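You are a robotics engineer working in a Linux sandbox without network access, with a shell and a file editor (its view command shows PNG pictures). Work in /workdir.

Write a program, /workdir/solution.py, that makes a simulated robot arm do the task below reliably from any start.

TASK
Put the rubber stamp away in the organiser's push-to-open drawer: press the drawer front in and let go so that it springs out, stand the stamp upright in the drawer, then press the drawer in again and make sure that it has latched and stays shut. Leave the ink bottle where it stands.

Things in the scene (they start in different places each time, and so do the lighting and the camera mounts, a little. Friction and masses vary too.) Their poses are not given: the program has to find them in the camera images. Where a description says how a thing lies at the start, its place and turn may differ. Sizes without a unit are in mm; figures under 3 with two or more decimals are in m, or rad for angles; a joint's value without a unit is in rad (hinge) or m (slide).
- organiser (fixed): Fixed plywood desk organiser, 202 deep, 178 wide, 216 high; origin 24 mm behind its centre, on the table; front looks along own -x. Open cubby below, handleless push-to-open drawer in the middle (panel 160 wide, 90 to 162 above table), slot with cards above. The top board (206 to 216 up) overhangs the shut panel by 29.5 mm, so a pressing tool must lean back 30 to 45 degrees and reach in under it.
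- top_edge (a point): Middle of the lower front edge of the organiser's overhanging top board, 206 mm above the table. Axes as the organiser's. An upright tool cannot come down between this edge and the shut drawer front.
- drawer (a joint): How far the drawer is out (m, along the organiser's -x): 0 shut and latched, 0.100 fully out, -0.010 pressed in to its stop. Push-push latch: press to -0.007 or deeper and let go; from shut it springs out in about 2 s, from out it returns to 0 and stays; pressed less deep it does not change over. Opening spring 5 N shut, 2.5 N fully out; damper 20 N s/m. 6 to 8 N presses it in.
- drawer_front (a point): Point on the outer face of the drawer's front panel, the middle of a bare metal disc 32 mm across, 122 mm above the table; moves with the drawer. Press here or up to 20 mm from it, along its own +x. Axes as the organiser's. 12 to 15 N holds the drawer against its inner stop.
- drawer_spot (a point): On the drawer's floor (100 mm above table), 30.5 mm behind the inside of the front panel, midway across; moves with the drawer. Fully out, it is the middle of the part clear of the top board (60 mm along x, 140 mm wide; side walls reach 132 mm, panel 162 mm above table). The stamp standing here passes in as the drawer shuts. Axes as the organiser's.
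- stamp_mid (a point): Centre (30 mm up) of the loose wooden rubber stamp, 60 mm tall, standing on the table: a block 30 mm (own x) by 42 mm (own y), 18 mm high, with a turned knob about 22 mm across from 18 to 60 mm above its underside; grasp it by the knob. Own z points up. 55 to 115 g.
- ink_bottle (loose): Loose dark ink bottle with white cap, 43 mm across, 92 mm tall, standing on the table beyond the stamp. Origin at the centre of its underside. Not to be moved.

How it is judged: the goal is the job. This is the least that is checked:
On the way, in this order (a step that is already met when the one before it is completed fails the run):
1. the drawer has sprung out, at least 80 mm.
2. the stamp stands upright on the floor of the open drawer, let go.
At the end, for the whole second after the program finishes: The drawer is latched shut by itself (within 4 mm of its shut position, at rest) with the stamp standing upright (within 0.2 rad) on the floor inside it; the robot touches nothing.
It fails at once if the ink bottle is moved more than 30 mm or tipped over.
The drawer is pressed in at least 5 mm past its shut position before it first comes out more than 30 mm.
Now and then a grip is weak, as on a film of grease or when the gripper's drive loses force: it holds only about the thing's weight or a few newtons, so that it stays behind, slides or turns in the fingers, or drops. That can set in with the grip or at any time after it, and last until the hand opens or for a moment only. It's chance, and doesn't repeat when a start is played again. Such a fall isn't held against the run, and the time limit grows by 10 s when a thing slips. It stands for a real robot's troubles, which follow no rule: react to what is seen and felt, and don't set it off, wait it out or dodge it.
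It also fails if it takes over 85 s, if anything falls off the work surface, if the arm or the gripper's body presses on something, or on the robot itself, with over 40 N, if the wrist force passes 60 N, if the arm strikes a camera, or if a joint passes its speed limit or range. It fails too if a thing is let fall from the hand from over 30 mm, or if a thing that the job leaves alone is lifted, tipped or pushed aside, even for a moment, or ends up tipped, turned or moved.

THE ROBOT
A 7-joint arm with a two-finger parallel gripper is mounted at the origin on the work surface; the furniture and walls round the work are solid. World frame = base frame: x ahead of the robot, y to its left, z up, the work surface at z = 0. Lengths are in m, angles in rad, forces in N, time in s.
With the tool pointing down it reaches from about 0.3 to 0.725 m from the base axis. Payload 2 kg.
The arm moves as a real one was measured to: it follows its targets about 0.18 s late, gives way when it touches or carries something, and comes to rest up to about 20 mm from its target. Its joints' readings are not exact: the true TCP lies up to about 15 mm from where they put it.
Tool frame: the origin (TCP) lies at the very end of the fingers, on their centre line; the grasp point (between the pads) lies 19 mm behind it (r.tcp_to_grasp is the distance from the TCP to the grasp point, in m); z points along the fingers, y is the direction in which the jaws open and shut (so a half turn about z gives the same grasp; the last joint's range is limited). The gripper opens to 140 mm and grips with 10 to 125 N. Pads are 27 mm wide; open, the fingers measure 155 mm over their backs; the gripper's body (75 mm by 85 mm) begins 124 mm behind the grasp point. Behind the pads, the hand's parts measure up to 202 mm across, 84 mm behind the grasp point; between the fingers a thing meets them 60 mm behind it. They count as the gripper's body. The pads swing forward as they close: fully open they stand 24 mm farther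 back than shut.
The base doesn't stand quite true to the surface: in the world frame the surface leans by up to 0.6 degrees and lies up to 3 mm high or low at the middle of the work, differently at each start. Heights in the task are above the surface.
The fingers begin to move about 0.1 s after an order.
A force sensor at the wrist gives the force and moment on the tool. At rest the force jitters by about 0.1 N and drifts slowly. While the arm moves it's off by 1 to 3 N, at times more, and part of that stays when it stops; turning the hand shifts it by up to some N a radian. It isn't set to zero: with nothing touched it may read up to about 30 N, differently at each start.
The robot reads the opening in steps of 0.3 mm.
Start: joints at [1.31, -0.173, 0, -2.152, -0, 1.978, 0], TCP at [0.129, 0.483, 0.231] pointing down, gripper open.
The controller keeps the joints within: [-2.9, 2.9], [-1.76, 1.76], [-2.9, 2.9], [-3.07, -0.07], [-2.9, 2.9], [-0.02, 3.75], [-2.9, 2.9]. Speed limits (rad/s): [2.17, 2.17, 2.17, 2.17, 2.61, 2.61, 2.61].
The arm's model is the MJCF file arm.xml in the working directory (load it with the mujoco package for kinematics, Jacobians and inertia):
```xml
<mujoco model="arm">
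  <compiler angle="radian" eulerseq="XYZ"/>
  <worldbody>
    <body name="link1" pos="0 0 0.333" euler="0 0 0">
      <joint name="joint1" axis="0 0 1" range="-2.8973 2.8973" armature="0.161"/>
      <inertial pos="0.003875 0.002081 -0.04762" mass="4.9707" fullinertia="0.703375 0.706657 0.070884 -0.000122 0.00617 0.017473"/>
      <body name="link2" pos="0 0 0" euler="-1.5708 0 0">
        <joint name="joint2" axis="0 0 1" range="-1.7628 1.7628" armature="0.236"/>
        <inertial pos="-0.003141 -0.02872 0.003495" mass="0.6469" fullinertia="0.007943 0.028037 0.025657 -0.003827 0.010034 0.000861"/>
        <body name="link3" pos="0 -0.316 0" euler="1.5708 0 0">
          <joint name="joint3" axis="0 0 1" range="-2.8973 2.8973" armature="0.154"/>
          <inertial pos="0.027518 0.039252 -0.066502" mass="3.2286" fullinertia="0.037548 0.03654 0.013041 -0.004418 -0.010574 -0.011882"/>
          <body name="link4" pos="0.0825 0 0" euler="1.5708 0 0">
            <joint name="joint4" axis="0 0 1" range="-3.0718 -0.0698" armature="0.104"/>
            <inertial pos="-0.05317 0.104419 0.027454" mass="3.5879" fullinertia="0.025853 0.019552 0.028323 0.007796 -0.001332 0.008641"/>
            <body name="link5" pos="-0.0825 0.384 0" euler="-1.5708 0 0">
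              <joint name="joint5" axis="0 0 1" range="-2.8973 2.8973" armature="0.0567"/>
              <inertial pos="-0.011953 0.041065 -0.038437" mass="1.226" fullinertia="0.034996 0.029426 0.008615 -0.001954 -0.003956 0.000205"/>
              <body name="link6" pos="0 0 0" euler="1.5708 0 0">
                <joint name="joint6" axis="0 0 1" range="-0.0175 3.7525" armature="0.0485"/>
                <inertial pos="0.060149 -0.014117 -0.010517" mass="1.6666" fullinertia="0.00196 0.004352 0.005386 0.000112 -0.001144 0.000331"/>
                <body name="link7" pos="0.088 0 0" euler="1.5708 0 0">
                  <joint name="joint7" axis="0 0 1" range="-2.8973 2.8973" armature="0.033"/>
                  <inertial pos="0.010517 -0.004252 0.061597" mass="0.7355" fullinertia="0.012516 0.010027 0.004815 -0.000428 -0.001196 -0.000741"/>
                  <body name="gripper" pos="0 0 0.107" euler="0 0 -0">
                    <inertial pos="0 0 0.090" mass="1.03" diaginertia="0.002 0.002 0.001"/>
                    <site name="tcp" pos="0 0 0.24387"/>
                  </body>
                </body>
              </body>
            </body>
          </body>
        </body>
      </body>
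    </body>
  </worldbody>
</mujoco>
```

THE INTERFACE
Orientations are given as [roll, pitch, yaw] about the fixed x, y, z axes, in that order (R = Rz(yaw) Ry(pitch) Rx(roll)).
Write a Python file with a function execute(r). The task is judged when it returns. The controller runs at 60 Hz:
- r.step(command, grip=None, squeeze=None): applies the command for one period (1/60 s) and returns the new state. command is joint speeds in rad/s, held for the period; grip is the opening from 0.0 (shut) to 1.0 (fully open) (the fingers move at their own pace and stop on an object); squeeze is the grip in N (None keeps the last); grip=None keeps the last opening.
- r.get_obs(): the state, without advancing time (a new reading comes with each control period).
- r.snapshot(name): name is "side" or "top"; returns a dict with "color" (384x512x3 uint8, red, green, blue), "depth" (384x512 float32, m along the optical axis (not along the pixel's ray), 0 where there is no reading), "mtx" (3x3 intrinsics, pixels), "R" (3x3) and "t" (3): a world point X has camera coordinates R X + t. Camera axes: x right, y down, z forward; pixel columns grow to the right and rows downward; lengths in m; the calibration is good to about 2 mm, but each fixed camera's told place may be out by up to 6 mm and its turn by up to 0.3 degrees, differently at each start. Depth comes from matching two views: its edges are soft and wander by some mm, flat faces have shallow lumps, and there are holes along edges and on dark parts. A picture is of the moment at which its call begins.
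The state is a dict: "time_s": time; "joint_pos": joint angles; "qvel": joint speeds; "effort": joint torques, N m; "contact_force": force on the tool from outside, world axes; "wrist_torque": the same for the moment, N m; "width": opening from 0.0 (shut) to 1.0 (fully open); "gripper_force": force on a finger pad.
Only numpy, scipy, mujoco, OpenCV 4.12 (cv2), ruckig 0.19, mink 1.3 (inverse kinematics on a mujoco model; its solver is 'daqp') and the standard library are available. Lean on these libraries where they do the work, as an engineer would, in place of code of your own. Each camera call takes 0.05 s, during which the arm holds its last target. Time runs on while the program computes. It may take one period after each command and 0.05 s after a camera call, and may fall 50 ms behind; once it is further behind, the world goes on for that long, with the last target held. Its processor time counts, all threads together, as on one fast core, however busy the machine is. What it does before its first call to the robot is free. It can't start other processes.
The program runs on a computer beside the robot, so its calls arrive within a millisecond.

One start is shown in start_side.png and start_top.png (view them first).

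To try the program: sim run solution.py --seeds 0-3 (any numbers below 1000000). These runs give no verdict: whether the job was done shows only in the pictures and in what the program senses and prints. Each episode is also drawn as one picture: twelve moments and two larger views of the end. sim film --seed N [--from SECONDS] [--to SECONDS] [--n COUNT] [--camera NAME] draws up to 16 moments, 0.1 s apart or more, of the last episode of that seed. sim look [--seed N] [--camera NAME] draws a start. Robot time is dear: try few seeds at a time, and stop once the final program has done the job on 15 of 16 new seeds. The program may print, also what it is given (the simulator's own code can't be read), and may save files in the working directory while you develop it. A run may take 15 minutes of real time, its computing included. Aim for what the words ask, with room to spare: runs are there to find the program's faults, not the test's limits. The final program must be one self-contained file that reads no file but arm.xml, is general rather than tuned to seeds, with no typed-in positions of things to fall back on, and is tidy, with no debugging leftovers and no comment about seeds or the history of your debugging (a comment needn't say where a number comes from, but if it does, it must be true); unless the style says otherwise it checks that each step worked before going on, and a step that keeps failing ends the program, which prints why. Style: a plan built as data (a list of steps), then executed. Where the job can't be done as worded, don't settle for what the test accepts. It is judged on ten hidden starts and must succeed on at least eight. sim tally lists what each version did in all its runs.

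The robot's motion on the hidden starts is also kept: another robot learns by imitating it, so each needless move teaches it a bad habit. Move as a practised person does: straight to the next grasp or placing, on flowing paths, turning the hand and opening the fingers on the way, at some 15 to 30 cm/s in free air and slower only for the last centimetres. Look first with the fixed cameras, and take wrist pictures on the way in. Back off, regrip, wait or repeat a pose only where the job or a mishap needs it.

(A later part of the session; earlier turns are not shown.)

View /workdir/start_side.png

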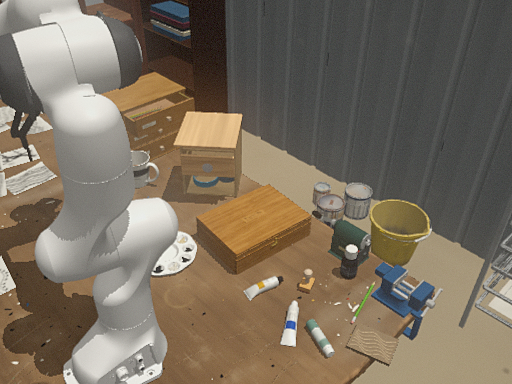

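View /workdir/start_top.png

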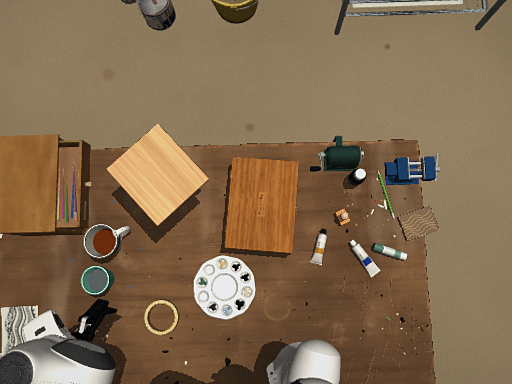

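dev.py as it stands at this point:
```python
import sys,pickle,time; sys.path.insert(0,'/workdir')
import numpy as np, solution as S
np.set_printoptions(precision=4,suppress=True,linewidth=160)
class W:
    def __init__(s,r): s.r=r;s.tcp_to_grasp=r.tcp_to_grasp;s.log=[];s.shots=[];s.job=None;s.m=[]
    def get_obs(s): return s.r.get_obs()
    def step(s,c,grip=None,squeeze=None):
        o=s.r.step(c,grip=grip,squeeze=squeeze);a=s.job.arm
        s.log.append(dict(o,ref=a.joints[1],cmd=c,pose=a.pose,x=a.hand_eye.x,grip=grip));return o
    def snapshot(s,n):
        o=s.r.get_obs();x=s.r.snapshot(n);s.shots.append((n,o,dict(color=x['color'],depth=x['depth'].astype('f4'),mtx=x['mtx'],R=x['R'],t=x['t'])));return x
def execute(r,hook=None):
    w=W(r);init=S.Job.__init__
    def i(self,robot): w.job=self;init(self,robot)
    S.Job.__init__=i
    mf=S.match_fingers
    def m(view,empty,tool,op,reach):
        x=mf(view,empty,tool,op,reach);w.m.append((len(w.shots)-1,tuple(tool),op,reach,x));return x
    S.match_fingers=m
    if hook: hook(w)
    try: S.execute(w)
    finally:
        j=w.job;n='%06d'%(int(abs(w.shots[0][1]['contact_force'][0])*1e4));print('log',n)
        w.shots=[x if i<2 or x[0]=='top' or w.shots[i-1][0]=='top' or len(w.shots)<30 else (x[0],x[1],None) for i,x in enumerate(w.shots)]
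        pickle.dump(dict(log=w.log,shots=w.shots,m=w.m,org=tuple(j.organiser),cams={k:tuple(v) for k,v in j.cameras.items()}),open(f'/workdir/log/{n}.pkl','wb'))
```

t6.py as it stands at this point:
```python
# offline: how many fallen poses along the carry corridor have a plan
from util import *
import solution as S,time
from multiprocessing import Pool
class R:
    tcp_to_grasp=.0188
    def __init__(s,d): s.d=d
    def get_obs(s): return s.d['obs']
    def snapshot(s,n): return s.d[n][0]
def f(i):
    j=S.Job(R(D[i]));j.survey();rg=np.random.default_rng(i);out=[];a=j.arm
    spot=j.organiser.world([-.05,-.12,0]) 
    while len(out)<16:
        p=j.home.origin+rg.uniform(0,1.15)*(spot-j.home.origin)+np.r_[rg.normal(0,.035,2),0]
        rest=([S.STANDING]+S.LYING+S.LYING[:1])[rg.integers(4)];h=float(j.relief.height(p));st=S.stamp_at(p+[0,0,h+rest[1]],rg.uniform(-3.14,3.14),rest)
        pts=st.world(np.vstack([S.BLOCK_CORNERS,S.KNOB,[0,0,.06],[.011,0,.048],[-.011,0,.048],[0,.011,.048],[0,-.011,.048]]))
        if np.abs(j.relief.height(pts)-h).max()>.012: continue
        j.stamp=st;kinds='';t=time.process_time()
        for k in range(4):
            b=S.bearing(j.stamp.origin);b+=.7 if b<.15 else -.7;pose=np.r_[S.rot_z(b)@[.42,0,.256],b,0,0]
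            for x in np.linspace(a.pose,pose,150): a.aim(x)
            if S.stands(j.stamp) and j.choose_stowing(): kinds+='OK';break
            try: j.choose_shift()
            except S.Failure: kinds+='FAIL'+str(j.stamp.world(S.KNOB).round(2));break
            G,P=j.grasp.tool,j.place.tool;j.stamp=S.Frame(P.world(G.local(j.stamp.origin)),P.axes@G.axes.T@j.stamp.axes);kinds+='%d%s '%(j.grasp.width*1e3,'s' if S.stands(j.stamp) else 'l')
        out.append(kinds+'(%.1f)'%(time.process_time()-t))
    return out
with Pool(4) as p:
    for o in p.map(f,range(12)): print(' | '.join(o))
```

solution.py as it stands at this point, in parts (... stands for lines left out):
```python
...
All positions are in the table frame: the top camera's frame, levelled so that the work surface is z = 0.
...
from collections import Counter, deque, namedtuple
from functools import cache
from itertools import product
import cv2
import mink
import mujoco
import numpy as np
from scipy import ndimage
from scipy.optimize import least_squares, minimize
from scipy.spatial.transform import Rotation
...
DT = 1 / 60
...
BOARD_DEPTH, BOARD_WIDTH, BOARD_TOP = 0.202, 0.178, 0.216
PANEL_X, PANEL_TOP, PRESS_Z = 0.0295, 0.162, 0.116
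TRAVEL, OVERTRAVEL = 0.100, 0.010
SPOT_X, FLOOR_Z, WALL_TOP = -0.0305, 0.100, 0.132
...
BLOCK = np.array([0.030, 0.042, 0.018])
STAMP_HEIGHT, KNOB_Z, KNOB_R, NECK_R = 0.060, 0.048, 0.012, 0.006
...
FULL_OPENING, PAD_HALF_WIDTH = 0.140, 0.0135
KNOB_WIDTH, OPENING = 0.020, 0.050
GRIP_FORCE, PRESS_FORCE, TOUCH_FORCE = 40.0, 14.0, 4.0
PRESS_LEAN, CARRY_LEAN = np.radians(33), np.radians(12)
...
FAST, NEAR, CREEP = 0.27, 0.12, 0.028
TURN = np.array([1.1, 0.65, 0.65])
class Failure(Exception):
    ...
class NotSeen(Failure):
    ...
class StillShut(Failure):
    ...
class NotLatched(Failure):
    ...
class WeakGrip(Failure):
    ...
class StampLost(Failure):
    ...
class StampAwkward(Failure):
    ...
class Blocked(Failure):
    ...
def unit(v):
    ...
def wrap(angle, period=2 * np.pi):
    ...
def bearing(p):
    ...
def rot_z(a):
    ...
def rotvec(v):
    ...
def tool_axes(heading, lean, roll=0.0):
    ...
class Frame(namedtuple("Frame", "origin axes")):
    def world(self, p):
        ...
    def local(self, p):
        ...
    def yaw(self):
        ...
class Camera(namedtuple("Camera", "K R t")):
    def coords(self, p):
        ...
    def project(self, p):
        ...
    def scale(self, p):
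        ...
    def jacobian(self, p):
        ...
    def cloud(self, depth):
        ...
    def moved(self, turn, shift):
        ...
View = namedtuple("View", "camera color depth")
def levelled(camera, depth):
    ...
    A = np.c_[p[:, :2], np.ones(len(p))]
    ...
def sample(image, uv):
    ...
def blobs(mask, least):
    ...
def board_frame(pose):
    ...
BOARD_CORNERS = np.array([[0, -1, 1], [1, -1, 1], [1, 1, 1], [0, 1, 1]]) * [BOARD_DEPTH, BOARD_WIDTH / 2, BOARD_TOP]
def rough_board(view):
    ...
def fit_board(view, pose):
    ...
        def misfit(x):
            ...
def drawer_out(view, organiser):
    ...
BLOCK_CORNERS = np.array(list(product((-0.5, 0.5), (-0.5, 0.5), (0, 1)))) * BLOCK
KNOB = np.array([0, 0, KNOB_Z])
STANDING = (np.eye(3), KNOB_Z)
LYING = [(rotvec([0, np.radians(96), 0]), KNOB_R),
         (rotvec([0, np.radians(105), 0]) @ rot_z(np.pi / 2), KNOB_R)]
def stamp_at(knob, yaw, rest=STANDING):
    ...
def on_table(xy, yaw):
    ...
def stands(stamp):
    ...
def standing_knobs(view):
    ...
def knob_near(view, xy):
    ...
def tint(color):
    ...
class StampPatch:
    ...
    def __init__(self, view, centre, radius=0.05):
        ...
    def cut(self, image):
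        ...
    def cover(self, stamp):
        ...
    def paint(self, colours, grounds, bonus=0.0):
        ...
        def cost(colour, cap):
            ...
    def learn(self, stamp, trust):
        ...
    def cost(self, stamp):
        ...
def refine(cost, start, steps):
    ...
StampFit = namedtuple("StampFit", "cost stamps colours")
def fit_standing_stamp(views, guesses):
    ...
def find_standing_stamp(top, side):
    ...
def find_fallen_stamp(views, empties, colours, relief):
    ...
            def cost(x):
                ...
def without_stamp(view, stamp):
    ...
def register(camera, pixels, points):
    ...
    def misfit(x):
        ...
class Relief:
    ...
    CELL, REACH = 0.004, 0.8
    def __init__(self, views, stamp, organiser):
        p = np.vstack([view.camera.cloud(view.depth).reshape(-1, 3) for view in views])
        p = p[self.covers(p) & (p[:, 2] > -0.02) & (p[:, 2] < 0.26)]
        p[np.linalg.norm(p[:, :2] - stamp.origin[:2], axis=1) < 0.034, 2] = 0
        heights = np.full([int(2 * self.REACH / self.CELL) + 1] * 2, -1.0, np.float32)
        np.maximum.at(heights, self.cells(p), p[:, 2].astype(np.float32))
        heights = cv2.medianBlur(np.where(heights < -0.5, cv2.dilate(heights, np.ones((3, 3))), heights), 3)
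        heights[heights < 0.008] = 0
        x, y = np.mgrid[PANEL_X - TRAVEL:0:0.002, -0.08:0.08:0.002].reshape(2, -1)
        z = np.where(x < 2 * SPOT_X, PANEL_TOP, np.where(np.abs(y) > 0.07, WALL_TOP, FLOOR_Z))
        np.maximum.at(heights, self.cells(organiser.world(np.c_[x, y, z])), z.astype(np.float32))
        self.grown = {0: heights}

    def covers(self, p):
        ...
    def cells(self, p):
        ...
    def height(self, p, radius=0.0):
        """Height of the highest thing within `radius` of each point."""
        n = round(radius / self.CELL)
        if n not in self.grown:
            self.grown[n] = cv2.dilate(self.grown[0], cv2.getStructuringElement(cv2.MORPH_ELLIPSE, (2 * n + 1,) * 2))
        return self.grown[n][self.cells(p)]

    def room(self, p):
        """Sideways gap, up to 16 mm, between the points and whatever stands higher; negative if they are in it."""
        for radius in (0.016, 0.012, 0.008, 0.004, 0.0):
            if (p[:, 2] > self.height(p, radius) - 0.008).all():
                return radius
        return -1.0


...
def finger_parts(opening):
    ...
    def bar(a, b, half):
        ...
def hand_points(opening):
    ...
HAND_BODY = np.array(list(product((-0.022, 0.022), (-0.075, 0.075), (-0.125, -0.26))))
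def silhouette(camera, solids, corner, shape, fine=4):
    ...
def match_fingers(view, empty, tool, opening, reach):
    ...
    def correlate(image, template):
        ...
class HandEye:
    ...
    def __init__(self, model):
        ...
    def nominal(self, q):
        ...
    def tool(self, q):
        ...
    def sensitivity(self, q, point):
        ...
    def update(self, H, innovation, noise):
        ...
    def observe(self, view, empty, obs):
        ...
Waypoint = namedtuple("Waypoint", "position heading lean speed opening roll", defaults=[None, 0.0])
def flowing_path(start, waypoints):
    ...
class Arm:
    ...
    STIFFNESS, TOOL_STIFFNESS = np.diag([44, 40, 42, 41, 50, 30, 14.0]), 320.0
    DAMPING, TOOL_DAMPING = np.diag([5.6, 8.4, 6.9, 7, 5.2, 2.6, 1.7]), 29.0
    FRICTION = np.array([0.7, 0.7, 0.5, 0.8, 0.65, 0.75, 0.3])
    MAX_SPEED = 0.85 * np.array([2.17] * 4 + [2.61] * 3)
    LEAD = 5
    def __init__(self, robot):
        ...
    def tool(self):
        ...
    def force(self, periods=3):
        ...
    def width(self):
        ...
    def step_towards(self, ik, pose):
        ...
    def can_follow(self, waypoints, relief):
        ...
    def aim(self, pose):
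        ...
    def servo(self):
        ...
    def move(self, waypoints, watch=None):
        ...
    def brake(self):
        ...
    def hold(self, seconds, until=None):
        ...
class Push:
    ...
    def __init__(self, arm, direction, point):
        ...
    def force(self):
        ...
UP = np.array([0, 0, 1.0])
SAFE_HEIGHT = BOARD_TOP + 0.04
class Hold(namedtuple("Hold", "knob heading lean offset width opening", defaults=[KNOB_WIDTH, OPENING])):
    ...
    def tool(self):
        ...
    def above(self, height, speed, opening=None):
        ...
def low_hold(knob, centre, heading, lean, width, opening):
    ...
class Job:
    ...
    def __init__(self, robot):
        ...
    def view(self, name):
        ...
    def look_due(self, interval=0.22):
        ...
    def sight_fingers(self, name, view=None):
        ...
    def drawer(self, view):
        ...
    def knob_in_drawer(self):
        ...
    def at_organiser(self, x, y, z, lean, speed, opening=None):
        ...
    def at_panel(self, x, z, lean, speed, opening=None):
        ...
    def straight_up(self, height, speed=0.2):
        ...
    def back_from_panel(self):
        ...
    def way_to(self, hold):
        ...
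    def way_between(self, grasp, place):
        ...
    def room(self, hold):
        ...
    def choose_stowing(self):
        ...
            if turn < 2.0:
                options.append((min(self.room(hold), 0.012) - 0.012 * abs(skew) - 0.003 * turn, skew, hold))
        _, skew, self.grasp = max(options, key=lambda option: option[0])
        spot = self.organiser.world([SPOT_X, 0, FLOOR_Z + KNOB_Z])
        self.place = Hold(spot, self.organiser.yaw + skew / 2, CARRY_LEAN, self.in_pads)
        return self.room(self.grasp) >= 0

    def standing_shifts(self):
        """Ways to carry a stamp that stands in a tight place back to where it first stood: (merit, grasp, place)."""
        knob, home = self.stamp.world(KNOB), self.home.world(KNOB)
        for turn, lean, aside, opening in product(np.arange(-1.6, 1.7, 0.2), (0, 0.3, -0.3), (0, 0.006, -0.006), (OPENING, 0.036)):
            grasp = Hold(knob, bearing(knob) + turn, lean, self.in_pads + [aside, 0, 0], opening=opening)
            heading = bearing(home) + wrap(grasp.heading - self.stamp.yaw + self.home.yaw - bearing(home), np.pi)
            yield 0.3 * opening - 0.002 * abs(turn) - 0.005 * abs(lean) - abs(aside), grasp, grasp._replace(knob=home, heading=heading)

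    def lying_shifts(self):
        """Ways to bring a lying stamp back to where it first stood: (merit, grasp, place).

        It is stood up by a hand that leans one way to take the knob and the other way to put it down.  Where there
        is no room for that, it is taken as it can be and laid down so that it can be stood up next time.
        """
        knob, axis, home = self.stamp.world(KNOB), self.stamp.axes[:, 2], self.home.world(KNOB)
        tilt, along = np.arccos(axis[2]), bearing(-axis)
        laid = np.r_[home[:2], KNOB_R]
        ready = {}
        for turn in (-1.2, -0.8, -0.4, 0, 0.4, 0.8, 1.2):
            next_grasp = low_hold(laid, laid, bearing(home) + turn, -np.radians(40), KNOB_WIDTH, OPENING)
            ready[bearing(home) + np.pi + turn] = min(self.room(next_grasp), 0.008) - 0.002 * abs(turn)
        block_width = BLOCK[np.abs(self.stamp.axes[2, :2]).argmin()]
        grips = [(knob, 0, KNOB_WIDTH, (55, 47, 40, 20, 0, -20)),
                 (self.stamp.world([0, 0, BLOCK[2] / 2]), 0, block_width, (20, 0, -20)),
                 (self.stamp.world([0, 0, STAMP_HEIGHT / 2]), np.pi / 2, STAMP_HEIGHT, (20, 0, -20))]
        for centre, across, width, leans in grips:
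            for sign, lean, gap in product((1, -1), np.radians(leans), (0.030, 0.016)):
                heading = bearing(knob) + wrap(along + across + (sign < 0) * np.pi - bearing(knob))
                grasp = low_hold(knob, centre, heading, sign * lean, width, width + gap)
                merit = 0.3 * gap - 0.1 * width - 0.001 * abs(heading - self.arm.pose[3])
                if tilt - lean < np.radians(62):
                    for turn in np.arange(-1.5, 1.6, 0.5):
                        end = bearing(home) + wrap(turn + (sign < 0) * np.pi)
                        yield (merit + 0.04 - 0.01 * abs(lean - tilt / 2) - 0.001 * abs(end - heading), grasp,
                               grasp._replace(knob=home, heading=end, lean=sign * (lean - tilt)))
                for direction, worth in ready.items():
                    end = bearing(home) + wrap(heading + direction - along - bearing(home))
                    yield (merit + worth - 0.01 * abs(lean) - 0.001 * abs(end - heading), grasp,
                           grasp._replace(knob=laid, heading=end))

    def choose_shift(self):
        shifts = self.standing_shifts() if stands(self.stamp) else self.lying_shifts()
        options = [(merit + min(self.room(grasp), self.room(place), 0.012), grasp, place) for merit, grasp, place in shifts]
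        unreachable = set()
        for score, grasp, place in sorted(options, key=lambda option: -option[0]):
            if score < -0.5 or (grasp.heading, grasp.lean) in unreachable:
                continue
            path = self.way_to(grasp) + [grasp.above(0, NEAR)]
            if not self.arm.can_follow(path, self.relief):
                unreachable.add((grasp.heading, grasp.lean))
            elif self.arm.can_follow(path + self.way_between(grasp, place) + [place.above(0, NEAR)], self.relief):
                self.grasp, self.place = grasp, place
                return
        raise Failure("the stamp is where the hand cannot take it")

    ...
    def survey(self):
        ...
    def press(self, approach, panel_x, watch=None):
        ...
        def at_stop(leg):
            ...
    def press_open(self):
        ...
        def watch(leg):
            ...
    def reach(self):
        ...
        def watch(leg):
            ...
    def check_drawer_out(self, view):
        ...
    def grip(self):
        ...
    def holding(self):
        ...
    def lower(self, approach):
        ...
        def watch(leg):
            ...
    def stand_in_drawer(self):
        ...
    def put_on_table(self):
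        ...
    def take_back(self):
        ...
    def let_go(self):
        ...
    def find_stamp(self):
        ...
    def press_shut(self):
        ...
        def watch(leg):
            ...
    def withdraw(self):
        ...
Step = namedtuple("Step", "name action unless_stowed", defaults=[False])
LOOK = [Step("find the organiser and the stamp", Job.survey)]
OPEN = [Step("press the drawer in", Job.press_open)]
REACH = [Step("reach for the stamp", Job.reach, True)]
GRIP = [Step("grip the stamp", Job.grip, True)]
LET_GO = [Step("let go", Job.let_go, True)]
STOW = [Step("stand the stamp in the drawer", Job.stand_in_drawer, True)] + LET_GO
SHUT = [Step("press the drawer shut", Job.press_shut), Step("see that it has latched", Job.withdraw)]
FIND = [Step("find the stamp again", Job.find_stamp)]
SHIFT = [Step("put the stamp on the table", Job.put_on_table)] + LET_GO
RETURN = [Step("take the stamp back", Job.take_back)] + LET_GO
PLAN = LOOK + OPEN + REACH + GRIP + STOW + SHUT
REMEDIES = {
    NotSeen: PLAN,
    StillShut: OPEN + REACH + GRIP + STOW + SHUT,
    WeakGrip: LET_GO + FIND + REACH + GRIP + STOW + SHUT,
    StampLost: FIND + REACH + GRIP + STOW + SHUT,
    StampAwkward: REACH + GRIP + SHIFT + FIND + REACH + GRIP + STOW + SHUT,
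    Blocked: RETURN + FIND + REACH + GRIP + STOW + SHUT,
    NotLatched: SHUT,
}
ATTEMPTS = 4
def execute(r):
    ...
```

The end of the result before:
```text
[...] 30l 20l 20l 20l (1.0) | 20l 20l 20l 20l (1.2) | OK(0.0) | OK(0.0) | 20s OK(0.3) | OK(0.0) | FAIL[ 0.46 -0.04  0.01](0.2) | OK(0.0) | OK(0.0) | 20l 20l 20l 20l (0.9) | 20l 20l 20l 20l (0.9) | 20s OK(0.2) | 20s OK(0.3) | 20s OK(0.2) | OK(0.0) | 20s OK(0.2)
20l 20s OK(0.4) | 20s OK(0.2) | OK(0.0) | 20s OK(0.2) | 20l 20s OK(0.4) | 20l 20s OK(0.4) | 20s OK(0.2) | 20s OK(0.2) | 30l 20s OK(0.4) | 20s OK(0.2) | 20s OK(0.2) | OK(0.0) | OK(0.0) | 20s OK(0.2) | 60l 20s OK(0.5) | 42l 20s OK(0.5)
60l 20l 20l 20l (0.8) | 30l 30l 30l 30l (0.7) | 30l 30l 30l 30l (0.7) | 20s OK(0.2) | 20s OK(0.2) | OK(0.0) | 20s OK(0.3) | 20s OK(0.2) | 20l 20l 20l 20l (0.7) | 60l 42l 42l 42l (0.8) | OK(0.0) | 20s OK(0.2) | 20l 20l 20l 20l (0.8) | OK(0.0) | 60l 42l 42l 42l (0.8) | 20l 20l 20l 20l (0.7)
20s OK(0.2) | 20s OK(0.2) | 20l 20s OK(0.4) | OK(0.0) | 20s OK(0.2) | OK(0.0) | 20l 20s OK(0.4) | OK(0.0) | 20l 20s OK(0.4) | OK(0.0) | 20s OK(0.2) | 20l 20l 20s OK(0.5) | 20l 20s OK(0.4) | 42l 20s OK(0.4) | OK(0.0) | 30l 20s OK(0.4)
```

```bash
cd /workdir; python - <<'E'
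s=open('solution.py').read()
s=s.replace("        heights[heights < 0.008] = 0\n","        self.bare = np.abs(heights) < 0.008\n        heights[heights < 0.008] = 0\n")
s=s.replace('''    def room(self, p):''','''    def open_place(self, near):
        """A bare patch of table within easy reach and well away from anything tall, preferably close to `near`."""
        xy = np.moveaxis(np.indices(self.bare.shape), 0, -1) * self.CELL - self.REACH
        from_low = ndimage.distance_transform_edt(self.bare) * self.CELL
        from_tall = ndimage.distance_transform_edt(self.grown[0] < 0.03) * self.CELL
        merit = (3 * np.minimum(from_low, 0.05) + np.minimum(from_tall, 0.12)
                 - 0.1 * np.linalg.norm(xy - near[:2], axis=2) - (np.abs(np.linalg.norm(xy, axis=2) - 0.44) > 0.06))
        return xy[np.unravel_index(merit.argmax(), merit.shape)]

    def room(self, p):''')
s=s.replace('''    def standing_shifts(self):
        """Ways to carry a stamp that stands in a tight place back to where it first stood: (merit, grasp, place)."""
        knob, home = self.stamp.world(KNOB), self.home.world(KNOB)
''','''    def standing_shifts(self, spot):
        """Ways to carry a stamp that stands in a tight place to `spot`: (merit, grasp, place)."""
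        knob, stood = self.stamp.world(KNOB), np.r_[spot, KNOB_Z]
''')
s=s.replace('''            heading = bearing(home) + wrap(grasp.heading - self.stamp.yaw + self.home.yaw - bearing(home), np.pi)
            yield 0.3 * opening - 0.002 * abs(turn) - 0.005 * abs(lean) - abs(aside), grasp, grasp._replace(knob=home, heading=heading)
''','''            yield (0.3 * opening - 0.002 * abs(turn) - 0.005 * abs(lean) - abs(aside), grasp,
                   grasp._replace(knob=stood, heading=bearing(spot) + turn))
''')
s=s.replace('''    def lying_shifts(self):
        """Ways to bring a lying stamp back to where it first stood:''','''    def lying_shifts(self, spot):
        """Ways to bring a lying stamp to `spot`:''')
s=s.replace("knob, axis, home = self.stamp.world(KNOB), self.stamp.axes[:, 2], self.home.world(KNOB)","knob, axis = self.stamp.world(KNOB), self.stamp.axes[:, 2]")
s=s.replace("laid = np.r_[home[:2], KNOB_R]","stood, laid = np.r_[spot, KNOB_Z], np.r_[spot, KNOB_R]").replace("bearing(home)","bearing(spot)").replace("knob=home","knob=stood")
s=s.replace('''        shifts = self.standing_shifts() if stands(self.stamp) else self.lying_shifts()
''','''        spot = self.relief.open_place(self.home.origin)
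        shifts = self.standing_shifts(spot) if stands(self.stamp) else self.lying_shifts(spot)
''')
open('solution.py','w').write(s)
E
sed -i 's/out=\[\];a=j.arm/out=[str(j.relief.open_place(j.home.origin))];a=j.arm/' t6.py; export OMP_NUM_THREADS=1 OPENBLAS_NUM_THREADS=1; python t6.py
cat > ex4.py <<'E'
# test harness: the fingers part for a moment somewhere along the first carry, without the program knowing
import sys; sys.path.insert(0,'/workdir')
import dev, numpy as np, solution as S
def hook(w):
    step=w.step;st={}
    def s(c,grip=None,squeeze=None):
        o=w.job.arm.obs
        if 't' not in st and o['gripper_force']>30:
            st['t']=o['time_s']+0.9+2.0*((w.job.home.origin[0]*137)%1);print('drop after',st['t']-o['time_s'])
        if 't' in st and 0<o['time_s']-st['t']<.12: grip=.024/.14
        return step(c,grip,squeeze)
    w.step=s
def execute(r): dev.execute(r,hook)
E
sim run ex4.py --seeds 8-13
```

```text
[ 0.216 -0.316] | OK(0.0) | 20s OK(0.2) | OK(0.0) | OK(0.0) | 20s OK(0.2) | OK(0.0) | 20s OK(0.2) | 20s OK(0.2) | 20s OK(0.2) | 20l 20s OK(0.3) | 20l 20s OK(0.3) | 20s OK(0.2) | 20l 20s OK(0.3) | 20s OK(0.2) | 42l 20s OK(0.3)
[ 0.392 -0.228] | 20s OK(0.2) | 20s OK(0.2) | 42l 20s OK(0.5) | 20s OK(0.2) | 20l 20s OK(0.4) | 20s OK(0.2) | 20l 20s OK(0.4) | 20s OK(0.2) | 20s OK(0.2) | 20s OK(0.2) | 20l 20s OK(0.5) | 20l 20s OK(0.5) | 20l 20s OK(0.4) | 20s OK(0.2) | 20l 20s OK(0.4)
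[ 0.432 -0.196] | 20s OK(0.2) | OK(0.0) | 20s OK(0.2) | 60l 20s OK(0.4) | 20s OK(0.2) | OK(0.0) | 20l 20s OK(0.4) | OK(0.0) | OK(0.0) | 42l 20s OK(0.4) | 20l 20s OK(0.4) | OK(0.0) | OK(0.0) | OK(0.0) | 20s OK(0.2)
[ 0.424 -0.184] | 42l 20s OK(0.4) | OK(0.0) | 20s OK(0.2) | 20s OK(0.2) | OK(0.0) | 20s OK(0.2) | 42l 20s OK(0.4) | 20l 20s OK(0.4) | 20s OK(0.2) | 20s OK(0.3) | OK(0.0) | OK(0.0) | 60l 20s OK(0.4) | 20l 20s OK(0.4) | 20s OK(0.2)
[ 0.42 -0.22] | 20s OK(0.2) | 20s OK(0.2) | 20l 20s OK(0.4) | 20s OK(0.2) | 20s OK(0.2) | OK(0.0) | 42l 20s OK(0.4) | OK(0.0) | OK(0.0) | 20s OK(0.1) | 42l 20s OK(0.4) | 20l 20s OK(0.4) | 42l 20s OK(0.4) | 20s OK(0.2) | 20s OK(0.2)
[ 0.404 -0.236] | 20l 20s OK(0.4) | 42l 20s OK(0.4) | 60l 20s OK(0.4) | 20s OK(0.2) | 60l 20s OK(0.4) | 20s OK(0.2) | 30l 20s OK(0.4) | OK(0.0) | OK(0.0) | 20s OK(0.2) | 20l 20s OK(0.4) | OK(0.0) | 20s OK(0.2) | 20l 20s OK(0.4) | 20s OK(0.2)
[ 0.404 -0.24 ] | 20l 20s OK(0.4) | 20l 20s OK(0.4) | OK(0.0) | OK(0.0) | OK(0.0) | 20s OK(0.2) | 20s OK(0.2) | OK(0.0) | OK(0.0) | 20s OK(0.2) | 20s OK(0.2) | 20s OK(0.2) | OK(0.0) | OK(0.0) | 20l 20s OK(0.4)
[0.284 0.34 ] | 20s OK(0.3) | 20l 20l 20l 20l (0.7) | OK(0.0) | 20s OK(0.3) | 20l 20l 20l 20l (1.6) | OK(0.0) | 30l 20l 20l 20l (0.8) | 20l 20l 20l 20l (1.3) | OK(0.0) | 42l 20l 20l 20l (0.8) | 20s OK(0.2) | 60l 20l 20l 20l (0.8) | 42l 20l 20l 20l (0.8) | 42l 20l 20l 20l (0.9) | OK(0.0)
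[ 0.396 -0.256] | 30l 20s OK(0.4) | 20l 20s OK(0.4) | OK(0.0) | OK(0.0) | 20s OK(0.2) | OK(0.0) | 60l 20s OK(0.5) | OK(0.0) | OK(0.0) | 20s OK(0.2) | 20l 20s OK(0.4) | 20s OK(0.2) | 20s OK(0.2) | 20s OK(0.2) | OK(0.0)
[ 0.436 -0.196] | 20l 20s OK(0.4) | 20s OK(0.2) | OK(0.0) | 20s OK(0.2) | 20l 20s OK(0.3) | 20l 20s OK(0.4) | 20s OK(0.2) | 20s OK(0.2) | 30l 20s OK(0.4) | 20s OK(0.2) | 20s OK(0.2) | OK(0.0) | OK(0.0) | 20s OK(0.2) | 60l 20s OK(0.4)
[ 0.432 -0.196] | 60l 20s OK(0.4) | 30l 20s OK(0.4) | 20l 20s OK(0.4) | 20s OK(0.2) | 20s OK(0.2) | OK(0.0) | 20s OK(0.2) | 20s OK(0.2) | 20l 20s OK(0.4) | 60l 20s OK(0.4) | OK(0.0) | 20s OK(0.2) | 20l 20s OK(0.3) | OK(0.0) | 60l 20s OK(0.4)
[ 0.412 -0.228] | 20s OK(0.2) | 20s OK(0.2) | 20l 20s OK(0.3) | OK(0.0) | 20s OK(0.2) | OK(0.0) | 20l 20s OK(0.3) | OK(0.0) | 20l 20s OK(0.4) | OK(0.0) | 20s OK(0.2) | 20l 20s OK(0.4) | 20l 20s OK(0.4) | 42l 20s OK(0.4) | OK(0.0)
seed 8: ran (16.05 s, 0.38 s of it while the program computed)
  peaks (forces smoothed over 0.04 s; joint_speed as a share of its limit): {'wrist_N': 21.59, 'joint_speed': 0.55}
  printed:
    press 0.0004
    out 0.0991
    reach [True, True, True, True, True] False [ 0.0003 -0.001  -0.0001]
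    drop after 2.091458138059119
    grip 0.0195 38.9
    9.8 s, stand the stamp in the drawer: the stamp slipped out of the fingers
    14.5 s, find the stamp again: the stamp is nowhere to be seen
    Giving up.
    log 001515
seed 9: ran (62.84 s, 0.88 s of it while the program computed)
  peaks (forces smoothed over 0.04 s; joint_speed as a share of its limit): {'wrist_N': 20.19, 'joint_speed': 0.71}
  printed:
    press 0.0005
    out 0.0950
    reach [True, True, True, True, True] False [ 0.0002 -0.0012 -0.0002]
    drop after 1.8753059786293367
    grip 0.0195 38.8
    10.3 s, stand the stamp in the drawer: the stamp slipped out of the fingers
    found [0.5902 0.0024 0.0849] [ 0.74 -0.62 -0.26] [ 0.64  0.77 -0.  ]
    shift Hold(knob=array([0.5902, 0.0024, 0.0849]), heading=np.float64(-0.6909902400573505), lean=np.float64(-0.0), offset=array([ 0.  ,  0.  , -0.01]), width=0.02, opening=0.05) Hold(knob=array([ 0.44 , -0.196,  0.012]), heading=np.float64(-0.4190674996998202), lean=np.float64(-0.0), offset=array([ 0.  ,  0.  , -0.01]), width=0.02, opening=0.05)
    12.4 s, find the stamp again: the stamp cannot go into the drawer from where it lies
    reach [True, True, True, True] True [0.0002 0.0011 0.001 ]
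    grip 0.0186 38.9
    down [ 0.0004 -0.0005  0.0031] 0.018585000000000004
    found [ 0.4426 -0.1921  0.0108] [ 0.87 -0.41 -0.26] [ 0.43  0.9  -0.  ]
    shift Hold(knob=array([ 0.4426, -0.1921,  0.0108]), heading=np.float64(-0.4423132730747316), lean=np.float64(-0.0), offset=array([ 0.  ,  0.  , -0.01]), width=0.02, opening=0.05) Hold(knob=array([ 0.44 , -0.196,  0.012]), heading=np.float64(-0.419067499699822), lean=np.float64(-0.0), offset=array([ 0.  ,  0.  , -0.01]), width=0.02, opening=0.05)
    24.4 s, find the stamp again: the stamp cannot go into the drawer from where it lies
    reach [True, True, True, True] True [ 0.0002 -0.0015  0.0019]
    grip 0.0186 38.9
    down [0.0003 0.0005 0.0026] 0.018585000000000004
    found [ 0.4401 -0.1903  0.0106] [ 0.91 -0.33 -0.26] [ 0.34  0.94 -0.  ]
    shift Hold(knob=array([ 0.4401, -0.1903,  0.0106]), heading=np.float64(-0.3468501457561292), lean=np.float64(-0.8203047484373349), offset=array([ 0.0062,  0.    , -0.0068]), width=0.02, opening=0.05) Hold(knob=array([ 0.44 , -0.196,  0.048]), heading=np.float64(1.2225251538899724), lean=np.float64(1.0122909661567112), offset=array([ 0.0062,  0.    , -0.0068]), width=0.02, opening=0.05)
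    34.5 s, find the stamp again: the stamp cannot go into the drawer from where it lies
    reach [True, True, True, True] True [-0.0011 -0.0002  0.0012]
    grip 0.0183 39.0
    down [-0.0003  0.0006  0.0056] 0.01829
    found [ 0.4471 -0.1935  0.0487] [0. 0. 1.] [-0.91  0.42  0.  ]
    reach [True, True, True, True] False [ 0.0001 -0.0007 -0.0005]
    grip 0.0195 38.9
    down [ 0.0008 -0.0008 -0.0004] 0.01947
    knob None
    knob True
    press 0.0002
    end -0.0009617374065558487
    end -0.0003825924066982178
    Done: the drawer is latched with the stamp standing in it.
    log 035431
seed 10: ran (59.11 s, 0.82 s of it while the program computed)
  peaks (forces smoothed over 0.04 s; joint_speed as a share of its limit): {'wrist_N': 20.5, 'joint_speed': 0.78}
  printed:
    press -0.0008
    out 0.1000
    reach [True, True, True, True, True] False [ 0.0001 -0.0013 -0.0001]
    drop after 2.201840101417753
    grip 0.0195 38.9
    10.7 s, stand the stamp in the drawer: the stamp slipped out of the fingers
    found [0.5396 0.0147 0.0865] [ 0.44 -0.86 -0.26] [ 0.89  0.45 -0.  ]
    shift Hold(knob=array([0.5396, 0.0147, 0.0865]), heading=np.float64(-1.102941721546215), lean=np.float64(-0.9599310885968813), offset=array([ 0.0053,  0.    , -0.0057]), width=0.02, opening=0.05) Hold(knob=array([ 0.432, -0.196,  0.048]), heading=np.float64(-2.067522310123735), lean=np.float64(0.8726646259971649), offset=array([ 0.0053,  0.    , -0.0057]), width=0.02, opening=0.05)
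    12.7 s, find the stamp again: the stamp cannot go into the drawer from where it lies
    reach [True, True, True, True] True [0.0005 0.0008 0.0111]
    16.6 s, reach for the stamp: the fingers met something on the way down to the stamp
    found [0.5391 0.0147 0.087 ] [ 0.43 -0.86 -0.26] [ 0.9   0.45 -0.  ]
    shift Hold(knob=array([0.5391, 0.0147, 0.087 ]), heading=np.float64(2.032601283581299), lean=np.float64(0.9599310885968813), offset=array([-0.0053,  0.    , -0.0057]), width=0.02, opening=0.05) Hold(knob=array([ 0.432, -0.196,  0.048]), heading=np.float64(1.074070343466058), lean=np.float64(-0.8726646259971649), offset=array([-0.0053,  0.    , -0.0057]), width=0.02, opening=0.05)
    20.1 s, find the stamp again: the stamp cannot go into the drawer from where it lies
    reach [True, True, True, True, True] True [-0.0024 -0.0011  0.0036]
    grip 0.0189 38.3
    25.9 s, put the stamp on the table: the stamp slipped out of the fingers
    found [0.5323 0.0283 0.0865] [ 0.62 -0.74 -0.26] [ 0.77  0.64 -0.  ]
    shift Hold(knob=array([0.5323, 0.0283, 0.0865]), heading=np.float64(-0.8790687475950025), lean=np.float64(-0.9599310885968813), offset=array([ 0.0053,  0.    , -0.0057]), width=0.02, opening=0.05) Hold(knob=array([ 0.432, -0.196,  0.048]), heading=np.float64(-2.067522310123735), lean=np.float64(0.8726646259971649), offset=array([ 0.0053,  0.    , -0.0057]), width=0.02, opening=0.05)
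    29.0 s, find the stamp again: the stamp cannot go into the drawer from where it lies
    reach [True, True, True, True] True [0.     0.0009 0.0071]
    grip 0.0180 38.3
    down [-0.0009  0.0001  0.0001] 0.017995
    found [ 0.4266 -0.1965  0.0475] [0. 0. 1.] [-0.83  0.56  0.  ]
    reach [True, True, True, True] False [ 0.0003  0.     -0.0005]
    grip 0.0195 38.9
    down [ 0.001  -0.0011  0.0011] 0.01947
    knob None
    knob True
    press -0.0003
    end -0.00017602132820683687
    end 0.0007712467488870511
    Done: the drawer is latched with the stamp standing in it.
    log 023127
seed 11: ran (17.27 s, 0.27 s of it while the program computed)
  peaks (forces smoothed over 0.04 s; joint_speed as a share of its limit): {'wrist_N': 21.04, 'joint_speed': 0.52}
  printed:
    press 0.0016
    out 0.0985
    reach [False, False, True, True, True] False [-0.0001 -0.001  -0.0001]
    drop after 2.854474995309695
    grip 0.0195 38.9
    10.9 s, stand the stamp in the drawer: the stamp slipped out of the fingers
    15.8 s, find the stamp again: the stamp is nowhere to be seen
    Giving up.
    log 053347
seed 12: ran (58.42 s, 1.1 s of it while the program computed)
  peaks (forces smoothed over 0.04 s; joint_speed as a share of its limit): {'wrist_N': 21.34, 'joint_speed': 0.71}
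  printed:
    press 0.0006
    out 0.0999
    reach [True, True, True, True, True] False [ 0.0001 -0.001  -0.0001]
    drop after 2.838454651669644
    grip 0.0195 38.9
    down [ 0.0003 -0.0004  0.0313] 0.015045000000000001
    10.6 s, stand the stamp in the drawer: the stamp met something on the way down
    13.4 s, take the stamp back: the stamp slipped out of the fingers
    found [ 0.4915 -0.1264  0.01  ] [-0.67  0.73 -0.1 ] [ 0.07 -0.08 -0.99]
    shift Hold(knob=array([ 0.4915, -0.1264,  0.01  ]), heading=np.float64(-0.831225336796036), lean=np.float64(0.0), offset=array([ 0.  ,  0.  , -0.01]), width=0.02, opening=0.05) Hold(knob=array([ 0.416, -0.128,  0.012]), heading=np.float64(-3.040091585175972), lean=np.float64(0.0), offset=array([ 0.  ,  0.  , -0.01]), width=0.02, opening=0.05)
    15.7 s, find the stamp again: the stamp cannot go into the drawer from where it lies
    reach [True, False, False, True] True [ 0.0007 -0.0012  0.0057]
    grip 0.0192 38.9
    down [ 0.0007 -0.0001  0.0052] 0.019175
    found [ 0.4223 -0.1253  0.0101] [ 0.99 -0.09 -0.1 ] [-0.1   0.01 -0.99]
    shift Hold(knob=array([ 0.4223, -0.1253,  0.0101]), heading=np.float64(-0.08900669322942001), lean=np.float64(-0.6981317007977318), offset=array([ 0.0071,  0.    , -0.0077]), width=0.02, opening=0.05) Hold(knob=array([ 0.416, -0.128,  0.048]), heading=np.float64(1.3430937220036139), lean=np.float64(0.9773843811168247), offset=array([ 0.0071,  0.    , -0.0077]), width=0.02, opening=0.05)
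    31.0 s, find the stamp again: the stamp cannot go into the drawer from where it lies
    reach [False, False, False, True] True [ 0.0003 -0.0007  0.0046]
    grip 0.0186 39.0
    down [-0.0001  0.0005  0.0107] 0.018585000000000004
    found [ 0.4276 -0.1258  0.0483] [0. 0. 1.] [0.27 0.96 0.  ]
    reach [True, True, True, True] False [ 0.0003  0.0001 -0.0001]
    grip 0.0195 38.8
    down [ 0.0011 -0.0013 -0.0007] 0.01947
    knob None
    knob True
    press 0.0006
    end 0.00012984299186078949
    end -0.0006246405976419074
    Done: the drawer is latched with the stamp standing in it.
    log 028434
seed 13: ran (45.23 s, 1.35 s of it while the program computed)
  peaks (forces smoothed over 0.04 s; joint_speed as a share of its limit): {'wrist_N': 20.7, 'joint_speed': 0.67}
  printed:
    press 0.0001
    out 0.0979
    reach [True, True, True, True, True] False [-0.0003 -0.0013 -0.    ]
    drop after 2.088703685436081
    grip 0.0195 38.8
    10.3 s, stand the stamp in the drawer: the stamp slipped out of the fingers
    found [0.4846 0.1401 0.0878] [ 0.38  0.89 -0.26] [-0.92  0.39 -0.  ]
    shift Hold(knob=array([0.4846, 0.1401, 0.0878]), heading=np.float64(1.1676152809627265), lean=np.float64(0.3490658503988659), offset=array([0.0253, 0.    , 0.0035]), width=np.float64(0.03), opening=np.float64(0.06)) Hold(knob=array([ 0.404, -0.2  ,  0.012]), heading=np.float64(0.7403206241382263), lean=np.float64(0.3490658503988659), offset=array([0.0253, 0.    , 0.0035]), width=np.float64(0.03), opening=np.float64(0.06))
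    12.2 s, find the stamp again: the stamp cannot go into the drawer from where it lies
    reach [True, True, True, True] True [ 0.0006  0.0003 -0.0002]
    grip 0.0289 39.0
    down [-0.0001  0.0005  0.0032] 0.02891
    found [ 0.4051 -0.1996  0.0106] [ 0.7   0.66 -0.26] [-0.69  0.73 -0.  ]
    shift Hold(knob=array([ 0.4051, -0.1996,  0.0106]), heading=np.float64(0.7586665038557141), lean=np.float64(-0.8203047484373349), offset=array([ 0.0062,  0.    , -0.0068]), width=0.02, opening=0.05) Hold(knob=array([ 0.404, -0.2  ,  0.048]), heading=np.float64(1.1819132777280201), lean=np.float64(1.0122909661567112), offset=array([ 0.0062,  0.    , -0.0068]), width=0.02, opening=0.05)
    26.4 s, find the stamp again: the stamp cannot go into the drawer from where it lies
    reach [False, False, False, False] True [-0.0007  0.0001  0.0041]
    grip 0.0180 39.0
    32.2 s, put the stamp on the table: the stamp slipped out of the fingers
    found [ 0.4083 -0.202   0.0109] [ 0.77  0.59 -0.26] [-0.61  0.79 -0.  ]
    shift Hold(knob=array([ 0.4083, -0.202 ,  0.0109]), heading=np.float64(0.6534185153494007), lean=np.float64(-0.8203047484373349), offset=array([ 0.0062,  0.    , -0.0068]), width=0.02, opening=0.05) Hold(knob=array([ 0.404, -0.2  ,  0.048]), heading=np.float64(1.1819132777280201), lean=np.float64(1.0122909661567112), offset=array([ 0.0062,  0.    , -0.0068]), width=0.02, opening=0.05)
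    35.1 s, find the stamp again: the stamp cannot go into the drawer from where it lies
    reach [False, False, False, False] True [-0.0004 -0.0001  0.0039]
    grip 0.0180 39.0
    40.8 s, put the stamp on the table: the stamp slipped out of the fingers
    found [ 0.4114 -0.2032  0.0101] [ 0.81  0.53 -0.26] [-0.55  0.84 -0.  ]
    shift Hold(knob=array([ 0.4114, -0.2032,  0.0101]), heading=np.float64(0.5814234734091543), lean=np.float64(-0.8203047484373349), offset=array([ 0.0062,  0.    , -0.0068]), width=0.02, opening=0.05) Hold(knob=array([ 0.404, -0.2  ,  0.048]), heading=np.float64(1.1819132777280201), lean=np.float64(1.0122909661567112), offset=array([ 0.0062,  0.    , -0.0068]), width=0.02, opening=0.05)
    43.5 s, find the stamp again: the stamp cannot go into the drawer from where it lies
    Giving up.
    log 017566
seed 8 drawn, picture: /workdir/pics/film_37_8.png
seed 9 drawn, picture: /workdir/pics/film_37_9.png
seed 10 drawn, picture: /workdir/pics/film_37_10.png
seed 11 drawn, picture: /workdir/pics/film_37_11.png
seed 12 drawn, picture: /workdir/pics/film_37_12.png
seed 13 drawn, picture: /workdir/pics/film_37_13.png
6 run
```

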